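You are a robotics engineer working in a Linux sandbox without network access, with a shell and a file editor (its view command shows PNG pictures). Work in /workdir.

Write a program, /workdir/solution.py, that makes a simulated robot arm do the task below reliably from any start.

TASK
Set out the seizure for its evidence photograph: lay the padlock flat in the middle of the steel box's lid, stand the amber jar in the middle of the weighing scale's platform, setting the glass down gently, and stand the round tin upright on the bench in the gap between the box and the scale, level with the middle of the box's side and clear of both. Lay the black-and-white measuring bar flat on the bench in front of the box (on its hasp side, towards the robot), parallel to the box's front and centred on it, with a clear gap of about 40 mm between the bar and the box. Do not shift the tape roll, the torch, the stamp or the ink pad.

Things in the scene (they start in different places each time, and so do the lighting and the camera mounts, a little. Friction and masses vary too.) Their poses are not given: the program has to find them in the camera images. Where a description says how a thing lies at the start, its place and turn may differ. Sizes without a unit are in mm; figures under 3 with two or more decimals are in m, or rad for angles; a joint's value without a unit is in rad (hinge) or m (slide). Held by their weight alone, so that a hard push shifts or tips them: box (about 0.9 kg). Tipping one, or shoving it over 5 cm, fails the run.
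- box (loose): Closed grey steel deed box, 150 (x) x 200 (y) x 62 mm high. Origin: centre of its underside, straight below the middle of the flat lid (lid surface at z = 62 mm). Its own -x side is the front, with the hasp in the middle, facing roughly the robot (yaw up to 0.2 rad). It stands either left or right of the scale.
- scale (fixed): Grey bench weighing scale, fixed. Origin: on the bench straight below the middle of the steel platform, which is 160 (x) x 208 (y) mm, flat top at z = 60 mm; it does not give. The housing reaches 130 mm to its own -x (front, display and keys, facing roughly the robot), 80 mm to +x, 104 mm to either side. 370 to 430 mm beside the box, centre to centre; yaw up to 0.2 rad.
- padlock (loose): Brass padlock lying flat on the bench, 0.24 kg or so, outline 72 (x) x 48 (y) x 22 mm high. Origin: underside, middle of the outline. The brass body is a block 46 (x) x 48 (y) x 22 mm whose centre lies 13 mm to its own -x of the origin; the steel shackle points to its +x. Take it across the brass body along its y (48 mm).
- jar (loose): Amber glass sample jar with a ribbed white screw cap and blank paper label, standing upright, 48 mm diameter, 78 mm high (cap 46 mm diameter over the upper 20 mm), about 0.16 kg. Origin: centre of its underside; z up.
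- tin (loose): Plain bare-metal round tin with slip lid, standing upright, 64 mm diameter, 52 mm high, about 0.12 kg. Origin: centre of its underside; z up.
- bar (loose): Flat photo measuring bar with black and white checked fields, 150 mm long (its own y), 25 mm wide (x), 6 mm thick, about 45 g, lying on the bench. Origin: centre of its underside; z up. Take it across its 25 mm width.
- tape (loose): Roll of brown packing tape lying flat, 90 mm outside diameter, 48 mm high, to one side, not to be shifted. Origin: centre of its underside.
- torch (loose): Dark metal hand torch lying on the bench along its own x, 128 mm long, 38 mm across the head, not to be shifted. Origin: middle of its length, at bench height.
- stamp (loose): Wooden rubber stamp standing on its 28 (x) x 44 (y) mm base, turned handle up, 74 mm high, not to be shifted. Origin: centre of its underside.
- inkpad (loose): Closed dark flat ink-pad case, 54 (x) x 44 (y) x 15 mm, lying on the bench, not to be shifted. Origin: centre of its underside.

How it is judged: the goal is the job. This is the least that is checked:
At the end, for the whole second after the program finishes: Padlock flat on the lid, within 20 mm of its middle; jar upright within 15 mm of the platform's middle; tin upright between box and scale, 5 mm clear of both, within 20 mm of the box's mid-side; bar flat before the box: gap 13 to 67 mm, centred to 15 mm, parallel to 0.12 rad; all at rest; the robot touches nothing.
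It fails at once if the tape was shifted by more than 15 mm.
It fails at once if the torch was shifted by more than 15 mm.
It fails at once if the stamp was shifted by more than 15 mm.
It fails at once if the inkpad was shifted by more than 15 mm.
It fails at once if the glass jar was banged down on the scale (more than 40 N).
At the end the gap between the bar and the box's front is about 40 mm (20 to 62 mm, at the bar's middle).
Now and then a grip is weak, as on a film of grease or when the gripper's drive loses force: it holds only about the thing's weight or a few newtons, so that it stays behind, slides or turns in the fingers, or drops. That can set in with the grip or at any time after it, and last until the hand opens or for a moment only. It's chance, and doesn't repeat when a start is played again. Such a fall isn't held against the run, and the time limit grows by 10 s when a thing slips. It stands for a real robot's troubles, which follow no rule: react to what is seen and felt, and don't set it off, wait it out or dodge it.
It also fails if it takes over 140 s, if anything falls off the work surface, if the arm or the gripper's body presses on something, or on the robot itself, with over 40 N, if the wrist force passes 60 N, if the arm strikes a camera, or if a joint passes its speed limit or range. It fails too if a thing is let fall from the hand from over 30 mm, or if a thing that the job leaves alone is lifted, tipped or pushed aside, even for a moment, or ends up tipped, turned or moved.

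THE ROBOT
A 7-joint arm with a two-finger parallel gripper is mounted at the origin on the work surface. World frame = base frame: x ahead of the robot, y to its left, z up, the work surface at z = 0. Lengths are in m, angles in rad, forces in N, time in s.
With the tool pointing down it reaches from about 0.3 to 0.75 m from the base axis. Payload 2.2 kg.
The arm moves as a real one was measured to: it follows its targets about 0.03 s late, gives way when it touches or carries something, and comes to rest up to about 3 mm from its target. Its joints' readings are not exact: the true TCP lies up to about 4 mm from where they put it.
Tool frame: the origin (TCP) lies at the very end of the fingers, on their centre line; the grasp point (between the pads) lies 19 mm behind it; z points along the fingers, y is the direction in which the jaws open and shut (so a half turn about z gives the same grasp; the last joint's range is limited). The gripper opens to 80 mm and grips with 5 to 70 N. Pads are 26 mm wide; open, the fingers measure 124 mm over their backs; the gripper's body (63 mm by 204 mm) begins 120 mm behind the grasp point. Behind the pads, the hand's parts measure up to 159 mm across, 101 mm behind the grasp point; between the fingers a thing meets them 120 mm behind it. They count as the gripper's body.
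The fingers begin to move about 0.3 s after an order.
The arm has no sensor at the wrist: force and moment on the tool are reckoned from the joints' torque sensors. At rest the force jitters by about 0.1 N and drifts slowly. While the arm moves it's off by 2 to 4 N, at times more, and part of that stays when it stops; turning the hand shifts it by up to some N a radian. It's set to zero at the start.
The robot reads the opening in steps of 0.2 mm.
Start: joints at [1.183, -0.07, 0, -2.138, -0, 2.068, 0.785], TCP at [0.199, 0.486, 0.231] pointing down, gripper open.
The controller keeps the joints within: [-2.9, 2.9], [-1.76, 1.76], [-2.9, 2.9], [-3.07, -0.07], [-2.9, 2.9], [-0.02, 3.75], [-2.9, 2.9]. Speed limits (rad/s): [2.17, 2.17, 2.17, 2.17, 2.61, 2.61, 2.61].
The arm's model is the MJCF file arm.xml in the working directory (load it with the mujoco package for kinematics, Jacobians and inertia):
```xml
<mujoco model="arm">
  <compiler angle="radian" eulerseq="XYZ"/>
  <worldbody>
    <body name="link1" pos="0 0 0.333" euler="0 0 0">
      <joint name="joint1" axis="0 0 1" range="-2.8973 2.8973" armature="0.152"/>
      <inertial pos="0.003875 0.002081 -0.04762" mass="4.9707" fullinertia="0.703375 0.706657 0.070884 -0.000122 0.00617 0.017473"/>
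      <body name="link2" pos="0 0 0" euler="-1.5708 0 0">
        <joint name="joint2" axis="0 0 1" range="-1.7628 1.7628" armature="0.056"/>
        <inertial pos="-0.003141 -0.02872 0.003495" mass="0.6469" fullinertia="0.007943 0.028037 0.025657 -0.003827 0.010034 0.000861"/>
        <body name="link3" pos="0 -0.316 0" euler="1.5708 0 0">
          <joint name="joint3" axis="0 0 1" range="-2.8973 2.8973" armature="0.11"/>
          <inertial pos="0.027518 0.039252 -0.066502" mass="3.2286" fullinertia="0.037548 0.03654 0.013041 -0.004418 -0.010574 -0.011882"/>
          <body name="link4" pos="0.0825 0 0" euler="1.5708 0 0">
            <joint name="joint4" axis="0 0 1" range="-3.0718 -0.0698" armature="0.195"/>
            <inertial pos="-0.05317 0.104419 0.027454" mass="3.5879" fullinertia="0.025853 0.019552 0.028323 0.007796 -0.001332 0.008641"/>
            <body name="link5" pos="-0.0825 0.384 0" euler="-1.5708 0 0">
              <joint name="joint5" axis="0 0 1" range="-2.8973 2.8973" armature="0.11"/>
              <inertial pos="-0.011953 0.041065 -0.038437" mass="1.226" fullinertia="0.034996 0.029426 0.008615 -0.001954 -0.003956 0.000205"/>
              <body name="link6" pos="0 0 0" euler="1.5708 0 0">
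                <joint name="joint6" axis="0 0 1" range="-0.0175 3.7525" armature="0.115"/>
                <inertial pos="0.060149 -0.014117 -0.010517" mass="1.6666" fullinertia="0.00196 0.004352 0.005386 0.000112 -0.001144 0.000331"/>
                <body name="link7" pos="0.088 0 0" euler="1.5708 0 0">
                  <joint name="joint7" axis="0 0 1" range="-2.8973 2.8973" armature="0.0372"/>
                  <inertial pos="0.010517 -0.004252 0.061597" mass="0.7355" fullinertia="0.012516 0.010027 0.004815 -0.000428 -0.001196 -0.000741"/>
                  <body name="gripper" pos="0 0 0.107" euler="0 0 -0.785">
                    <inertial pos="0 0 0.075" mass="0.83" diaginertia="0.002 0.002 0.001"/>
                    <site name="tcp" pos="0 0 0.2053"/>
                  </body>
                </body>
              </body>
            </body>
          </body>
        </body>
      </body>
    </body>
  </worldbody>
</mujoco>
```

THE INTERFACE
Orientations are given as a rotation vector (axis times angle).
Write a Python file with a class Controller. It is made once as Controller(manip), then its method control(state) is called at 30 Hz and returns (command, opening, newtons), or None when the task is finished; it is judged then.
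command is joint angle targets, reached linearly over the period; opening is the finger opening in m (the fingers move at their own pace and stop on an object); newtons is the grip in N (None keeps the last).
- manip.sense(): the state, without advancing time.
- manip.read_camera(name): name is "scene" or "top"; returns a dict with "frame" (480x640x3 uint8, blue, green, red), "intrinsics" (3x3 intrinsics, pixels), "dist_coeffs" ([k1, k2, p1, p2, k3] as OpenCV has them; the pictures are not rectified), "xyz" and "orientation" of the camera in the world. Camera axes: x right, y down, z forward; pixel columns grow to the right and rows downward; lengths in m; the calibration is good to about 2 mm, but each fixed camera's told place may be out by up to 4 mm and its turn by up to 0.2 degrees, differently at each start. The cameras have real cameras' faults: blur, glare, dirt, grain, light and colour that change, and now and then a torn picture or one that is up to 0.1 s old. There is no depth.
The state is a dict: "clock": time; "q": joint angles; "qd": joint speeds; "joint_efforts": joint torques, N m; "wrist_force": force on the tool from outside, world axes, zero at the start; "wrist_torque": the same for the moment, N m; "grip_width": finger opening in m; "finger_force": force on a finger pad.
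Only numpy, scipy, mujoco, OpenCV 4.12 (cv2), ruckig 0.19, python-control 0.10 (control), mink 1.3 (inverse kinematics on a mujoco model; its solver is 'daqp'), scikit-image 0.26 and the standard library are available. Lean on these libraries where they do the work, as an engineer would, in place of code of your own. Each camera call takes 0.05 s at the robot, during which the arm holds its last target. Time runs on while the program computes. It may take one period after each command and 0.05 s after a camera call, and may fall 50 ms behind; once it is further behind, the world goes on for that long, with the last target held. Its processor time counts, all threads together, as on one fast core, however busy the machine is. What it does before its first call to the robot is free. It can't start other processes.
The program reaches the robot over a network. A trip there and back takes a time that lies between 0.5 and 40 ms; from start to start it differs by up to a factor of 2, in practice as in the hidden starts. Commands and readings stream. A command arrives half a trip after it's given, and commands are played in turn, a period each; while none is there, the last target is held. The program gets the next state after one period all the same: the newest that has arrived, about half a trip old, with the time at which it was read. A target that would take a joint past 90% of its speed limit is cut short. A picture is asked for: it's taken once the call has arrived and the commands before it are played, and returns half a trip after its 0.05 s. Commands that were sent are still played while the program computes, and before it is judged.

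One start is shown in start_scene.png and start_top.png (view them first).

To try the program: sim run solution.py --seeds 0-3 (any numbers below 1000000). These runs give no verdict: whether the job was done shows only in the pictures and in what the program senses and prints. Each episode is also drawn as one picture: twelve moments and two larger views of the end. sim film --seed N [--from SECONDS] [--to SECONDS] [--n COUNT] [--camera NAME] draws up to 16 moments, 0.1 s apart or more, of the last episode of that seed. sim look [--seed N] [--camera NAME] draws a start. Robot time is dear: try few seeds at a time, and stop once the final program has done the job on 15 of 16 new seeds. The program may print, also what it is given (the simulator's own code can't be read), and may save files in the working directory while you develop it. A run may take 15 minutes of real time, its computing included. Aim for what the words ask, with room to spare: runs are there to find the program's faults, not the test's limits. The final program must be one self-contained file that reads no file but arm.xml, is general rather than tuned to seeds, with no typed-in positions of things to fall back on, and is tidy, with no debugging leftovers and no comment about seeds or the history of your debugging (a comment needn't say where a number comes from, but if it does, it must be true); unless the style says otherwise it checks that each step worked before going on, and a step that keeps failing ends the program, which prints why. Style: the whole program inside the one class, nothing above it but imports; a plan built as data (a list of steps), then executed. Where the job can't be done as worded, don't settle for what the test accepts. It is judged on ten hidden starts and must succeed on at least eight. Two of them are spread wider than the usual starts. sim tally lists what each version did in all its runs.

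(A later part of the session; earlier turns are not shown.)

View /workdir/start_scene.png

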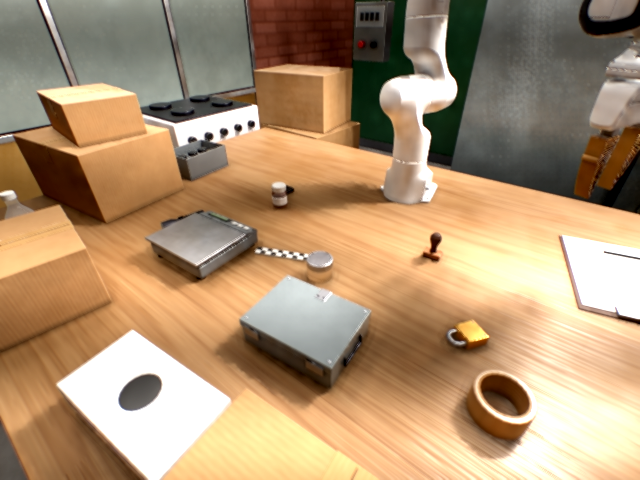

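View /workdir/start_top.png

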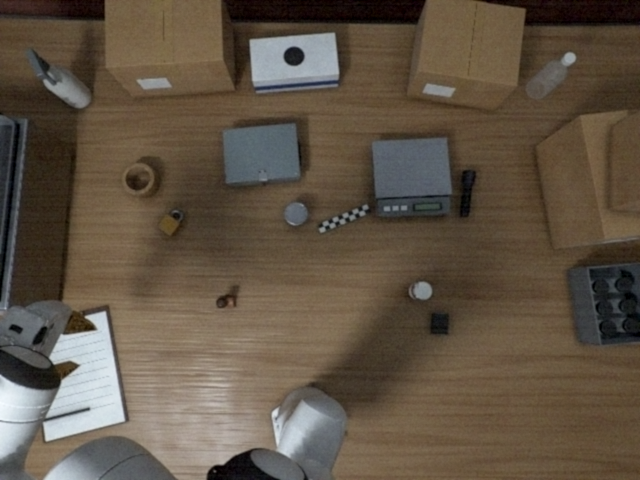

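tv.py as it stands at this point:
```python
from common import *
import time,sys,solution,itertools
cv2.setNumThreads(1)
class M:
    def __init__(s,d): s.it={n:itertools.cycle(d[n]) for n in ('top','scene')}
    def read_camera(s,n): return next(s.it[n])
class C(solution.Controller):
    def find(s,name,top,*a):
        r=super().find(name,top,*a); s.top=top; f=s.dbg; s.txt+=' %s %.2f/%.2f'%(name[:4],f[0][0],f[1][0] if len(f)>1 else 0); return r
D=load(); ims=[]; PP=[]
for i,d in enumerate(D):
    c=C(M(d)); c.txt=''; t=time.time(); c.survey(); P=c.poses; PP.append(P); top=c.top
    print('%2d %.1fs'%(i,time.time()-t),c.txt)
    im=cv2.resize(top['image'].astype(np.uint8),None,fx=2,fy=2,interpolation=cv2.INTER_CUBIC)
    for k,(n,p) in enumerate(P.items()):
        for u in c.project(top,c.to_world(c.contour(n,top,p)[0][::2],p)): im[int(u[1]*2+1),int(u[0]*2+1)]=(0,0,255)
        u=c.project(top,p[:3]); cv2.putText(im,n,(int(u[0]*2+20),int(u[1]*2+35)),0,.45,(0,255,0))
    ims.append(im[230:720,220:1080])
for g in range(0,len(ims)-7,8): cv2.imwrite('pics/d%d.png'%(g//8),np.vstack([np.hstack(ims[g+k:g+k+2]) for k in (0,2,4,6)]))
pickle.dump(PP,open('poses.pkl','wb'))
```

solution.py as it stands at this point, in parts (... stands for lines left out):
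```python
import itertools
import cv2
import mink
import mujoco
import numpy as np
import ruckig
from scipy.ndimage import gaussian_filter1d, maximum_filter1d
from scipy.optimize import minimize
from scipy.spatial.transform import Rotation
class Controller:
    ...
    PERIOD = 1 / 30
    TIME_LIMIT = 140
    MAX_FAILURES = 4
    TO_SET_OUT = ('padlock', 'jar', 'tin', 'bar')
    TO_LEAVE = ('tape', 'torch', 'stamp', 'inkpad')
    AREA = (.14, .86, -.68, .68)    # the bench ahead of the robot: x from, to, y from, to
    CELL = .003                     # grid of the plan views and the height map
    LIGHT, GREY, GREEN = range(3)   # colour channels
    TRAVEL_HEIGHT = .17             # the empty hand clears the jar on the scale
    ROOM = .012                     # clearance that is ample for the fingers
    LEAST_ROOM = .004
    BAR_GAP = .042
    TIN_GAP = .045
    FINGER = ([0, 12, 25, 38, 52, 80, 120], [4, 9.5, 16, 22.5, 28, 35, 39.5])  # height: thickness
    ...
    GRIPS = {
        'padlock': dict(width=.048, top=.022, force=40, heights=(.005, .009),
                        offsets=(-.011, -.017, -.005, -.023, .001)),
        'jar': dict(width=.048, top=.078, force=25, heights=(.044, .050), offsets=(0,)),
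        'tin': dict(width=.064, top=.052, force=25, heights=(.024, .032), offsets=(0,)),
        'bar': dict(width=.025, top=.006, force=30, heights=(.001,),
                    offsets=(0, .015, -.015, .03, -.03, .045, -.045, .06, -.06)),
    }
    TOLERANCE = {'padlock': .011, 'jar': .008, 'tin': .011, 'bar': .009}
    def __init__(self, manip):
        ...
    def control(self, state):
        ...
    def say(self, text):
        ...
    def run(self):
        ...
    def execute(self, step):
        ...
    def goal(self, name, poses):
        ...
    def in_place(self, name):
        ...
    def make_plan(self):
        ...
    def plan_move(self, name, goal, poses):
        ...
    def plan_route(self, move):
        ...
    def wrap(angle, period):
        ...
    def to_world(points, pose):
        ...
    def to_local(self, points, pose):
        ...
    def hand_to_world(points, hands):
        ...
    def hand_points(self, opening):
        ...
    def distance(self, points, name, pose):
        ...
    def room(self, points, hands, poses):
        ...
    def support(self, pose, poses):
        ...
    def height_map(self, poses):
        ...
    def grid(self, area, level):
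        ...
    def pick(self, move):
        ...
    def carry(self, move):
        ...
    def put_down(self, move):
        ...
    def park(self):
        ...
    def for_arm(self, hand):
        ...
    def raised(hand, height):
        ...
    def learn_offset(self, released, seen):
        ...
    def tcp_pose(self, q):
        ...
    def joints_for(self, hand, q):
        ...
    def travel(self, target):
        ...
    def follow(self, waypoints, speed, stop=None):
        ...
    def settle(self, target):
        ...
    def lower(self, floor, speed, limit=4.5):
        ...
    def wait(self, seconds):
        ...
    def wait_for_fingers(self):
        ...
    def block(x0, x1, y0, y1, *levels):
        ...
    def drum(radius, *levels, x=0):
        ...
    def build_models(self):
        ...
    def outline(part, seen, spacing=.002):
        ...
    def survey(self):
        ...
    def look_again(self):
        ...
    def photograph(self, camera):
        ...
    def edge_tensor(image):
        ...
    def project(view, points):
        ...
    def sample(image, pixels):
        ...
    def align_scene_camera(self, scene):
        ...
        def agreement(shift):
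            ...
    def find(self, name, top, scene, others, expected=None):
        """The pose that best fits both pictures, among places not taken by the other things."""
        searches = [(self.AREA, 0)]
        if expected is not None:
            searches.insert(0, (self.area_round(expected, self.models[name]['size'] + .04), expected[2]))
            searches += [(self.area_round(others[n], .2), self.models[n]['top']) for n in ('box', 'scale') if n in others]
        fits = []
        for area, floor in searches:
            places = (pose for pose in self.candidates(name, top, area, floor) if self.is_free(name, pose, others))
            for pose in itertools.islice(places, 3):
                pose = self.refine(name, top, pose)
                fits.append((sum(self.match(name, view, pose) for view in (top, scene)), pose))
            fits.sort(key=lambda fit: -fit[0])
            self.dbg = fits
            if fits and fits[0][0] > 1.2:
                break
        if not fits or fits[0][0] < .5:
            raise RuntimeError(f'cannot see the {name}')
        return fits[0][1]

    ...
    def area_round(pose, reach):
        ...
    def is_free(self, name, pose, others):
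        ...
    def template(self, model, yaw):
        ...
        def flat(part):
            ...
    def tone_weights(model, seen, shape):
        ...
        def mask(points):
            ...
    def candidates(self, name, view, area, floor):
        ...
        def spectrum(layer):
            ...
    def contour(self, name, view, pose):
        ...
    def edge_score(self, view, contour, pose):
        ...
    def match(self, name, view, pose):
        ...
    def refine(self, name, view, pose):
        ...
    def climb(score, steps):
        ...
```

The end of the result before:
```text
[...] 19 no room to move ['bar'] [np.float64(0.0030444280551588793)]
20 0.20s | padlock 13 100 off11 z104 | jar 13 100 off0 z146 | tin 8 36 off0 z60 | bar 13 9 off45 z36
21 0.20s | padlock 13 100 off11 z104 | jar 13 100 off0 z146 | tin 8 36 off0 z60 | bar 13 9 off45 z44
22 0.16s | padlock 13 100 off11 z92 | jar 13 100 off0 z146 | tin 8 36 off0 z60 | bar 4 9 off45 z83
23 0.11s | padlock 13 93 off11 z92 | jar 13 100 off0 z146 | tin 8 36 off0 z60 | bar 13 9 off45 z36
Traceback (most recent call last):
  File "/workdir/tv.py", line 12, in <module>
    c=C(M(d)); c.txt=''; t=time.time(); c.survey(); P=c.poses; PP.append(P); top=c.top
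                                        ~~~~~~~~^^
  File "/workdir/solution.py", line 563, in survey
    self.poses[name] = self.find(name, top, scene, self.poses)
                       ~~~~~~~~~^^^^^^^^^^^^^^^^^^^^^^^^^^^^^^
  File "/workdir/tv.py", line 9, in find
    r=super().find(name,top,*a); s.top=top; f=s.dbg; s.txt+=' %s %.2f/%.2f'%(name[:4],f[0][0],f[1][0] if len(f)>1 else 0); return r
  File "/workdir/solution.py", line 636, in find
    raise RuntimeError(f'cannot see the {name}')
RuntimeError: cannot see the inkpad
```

```bash
cd /workdir; sed -i 's/fits\[0\]\[0\] < .5:/fits[0][0] < .1:/' solution.py; export OMP_NUM_THREADS=1; python tv.py
```

View /workdir/pics/d0.png

View /workdir/pics/film_26_1.png

```text
 0 0.9s  scal 1.56/1.21 box 1.12/0.70 bar 0.81/0.66 tin 1.55/0.81 jar 1.70/0.52 padl 1.23/0.86 torc 1.22/0.65 inkp 1.22/0.51 tape 0.87/0.29 stam 0.69/0.41
 1 0.9s  scal 1.97/1.14 box 1.30/0.27 bar 0.97/0.77 tin 1.35/0.82 jar 1.75/0.35 padl 1.36/0.97 torc 0.96/0.37 inkp 1.16/0.43 tape 0.72/0.33 stam 1.13/0.25
 2 0.9s  scal 2.00/1.14 box 1.35/0.74 bar 0.91/0.70 tin 1.47/0.72 jar 1.80/0.41 padl 1.19/0.40 torc 1.15/0.56 inkp 1.18/0.37 tape 0.60/0.36 stam 1.01/0.52
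 3 0.9s  scal 1.87/1.32 box 1.11/0.28 bar 0.56/0.47 tin 1.51/0.68 jar 1.34/0.53 padl 1.06/0.53 torc 1.13/0.68 inkp 1.00/0.30 tape 0.96/0.24 stam 0.89/0.32
 4 0.9s  scal 1.93/1.18 box 1.30/0.70 bar 1.07/0.85 tin 1.67/0.81 jar 1.81/0.39 padl 1.32/0.89 torc 0.71/0.63 inkp 0.48/0.33 tape 0.77/0.28 stam 0.99/0.50
 5 0.9s  scal 2.00/1.10 box 1.40/0.84 bar 0.72/0.57 tin 1.14/0.58 jar 1.68/0.27 padl 1.21/0.47 torc 1.20/0.68 inkp 1.02/0.38 tape 0.90/0.23 stam 1.15/0.30
 6 0.9s  scal 2.16/1.26 box 1.24/0.32 bar 0.75/0.62 tin 1.37/0.73 jar 1.63/0.45 padl 1.15/0.76 torc 1.27/0.84 inkp 1.34/0.44 tape 0.90/0.26 stam 1.05/0.45
 7 0.8s  scal 2.09/1.19 box 1.21/0.31 bar 0.86/0.68 tin 1.52/0.73 jar 1.65/0.28 padl 1.07/0.74 torc 1.25/0.56 inkp 1.09/0.30 tape 0.90/0.23 stam 0.89/0.39
 8 0.8s  scal 1.87/1.13 box 1.36/0.71 bar 0.45/0.36 tin 1.41/0.61 jar 1.63/0.34 padl 1.11/0.70 torc 1.18/0.75 inkp 0.95/0.39 tape 0.96/0.25 stam 1.04/0.45
 9 0.8s  scal 1.72/1.18 box 1.04/0.31 bar 0.40/0.32 tin 1.39/0.50 jar 1.41/0.27 padl 1.08/0.57 torc 1.14/0.40 inkp 0.79/0.33 tape 0.75/0.13 stam 1.03/0.17
10 0.8s  scal 1.84/1.18 box 1.30/0.24 bar 0.75/0.60 tin 1.16/0.78 jar 2.08/0.41 padl 1.06/0.44 torc 1.14/0.40 inkp 0.84/0.54 tape 1.07/0.27 stam 0.44/0.43
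11 0.8s  scal 2.10/1.11 box 1.30/0.23 bar 1.01/0.78 tin 1.47/0.71 jar 1.72/0.31 padl 1.22/0.73 torc 1.05/0.64 inkp 1.12/0.21 tape 0.79/0.30 stam 0.99/0.45
12 0.9s  scal 1.95/0.88 box 1.20/0.58 bar 0.63/0.49 tin 1.47/0.67 jar 1.54/0.41 padl 1.01/0.43 torc 0.98/0.65 inkp 1.24/0.38 tape 0.73/0.31 stam 0.90/0.37
13 0.9s  scal 1.87/1.04 box 1.22/0.72 bar 0.59/0.46 tin 1.52/0.58 jar 1.29/0.40 padl 1.12/0.74 torc 0.60/0.42 inkp 1.00/0.40 tape 0.71/0.23 stam 0.47/0.40
14 0.9s  scal 2.00/1.16 box 1.26/0.24 bar 0.71/0.56 tin 1.62/0.66 jar 1.83/0.58 padl 1.31/1.03 torc 1.27/0.41 inkp 1.28/0.51 tape 0.93/0.29 stam 0.58/0.33
15 0.9s  scal 1.70/1.19 box 1.23/0.12 bar 1.25/1.03 tin 1.55/0.72 jar 1.71/0.53 padl 1.24/0.92 torc 1.26/0.60 inkp 1.39/0.55 tape 0.87/0.33 stam 1.12/0.29
16 0.8s  scal 1.63/0.96 box 0.92/0.47 bar 0.63/0.51 tin 1.55/0.68 jar 1.64/0.56 padl 1.31/0.38 torc 1.04/0.46 inkp 0.95/0.41 tape 0.70/0.27 stam 0.83/0.32
17 0.8s  scal 1.89/1.28 box 1.20/0.64 bar 0.64/0.50 tin 1.40/0.49 jar 1.63/0.32 padl 1.24/0.90 torc 1.30/0.58 inkp 0.69/0.38 tape 0.66/0.23 stam 0.88/0.43
18 0.8s  scal 1.53/1.09 box 1.27/0.20 bar 0.61/0.49 tin 1.25/0.70 jar 1.53/0.42 padl 1.39/0.98 torc 1.09/0.64 inkp 0.95/0.34 tape 0.90/0.28 stam 1.13/0.41
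19 0.8s  scal 2.05/1.06 box 1.34/0.83 bar 0.64/0.49 tin 1.39/0.51 jar 1.36/0.44 padl 1.04/0.76 torc 1.26/0.31 inkp 0.93/0.79 tape 0.79/0.30 stam 1.11/0.30
20 0.8s  scal 1.66/1.46 box 1.47/0.27 bar 0.54/0.42 tin 2.07/0.49 jar 1.89/0.39 padl 1.23/0.92 torc 1.24/0.44 inkp 0.74/0.36 tape 1.03/0.26 stam 1.18/0.49
21 0.9s  scal 1.89/1.39 box 1.32/0.27 bar 1.06/0.84 tin 1.64/0.87 jar 1.72/0.51 padl 1.27/0.94 torc 1.13/0.59 inkp 1.20/0.49 tape 0.69/0.27 stam 0.96/0.50
22 0.9s  scal 1.66/0.92 box 0.99/0.25 bar 0.68/0.55 tin 1.63/0.73 jar 1.74/0.40 padl 1.13/0.79 torc 0.97/0.60 inkp 0.64/0.39 tape 0.78/0.14 stam 1.15/0.44
23 0.9s  scal 1.39/0.96 box 1.21/0.39 bar 0.99/0.82 tin 1.33/0.53 jar 1.69/0.54 padl 1.27/0.79 torc 1.29/0.69 inkp 1.32/0.41 tape 0.86/0.32 stam 0.89/0.37
```

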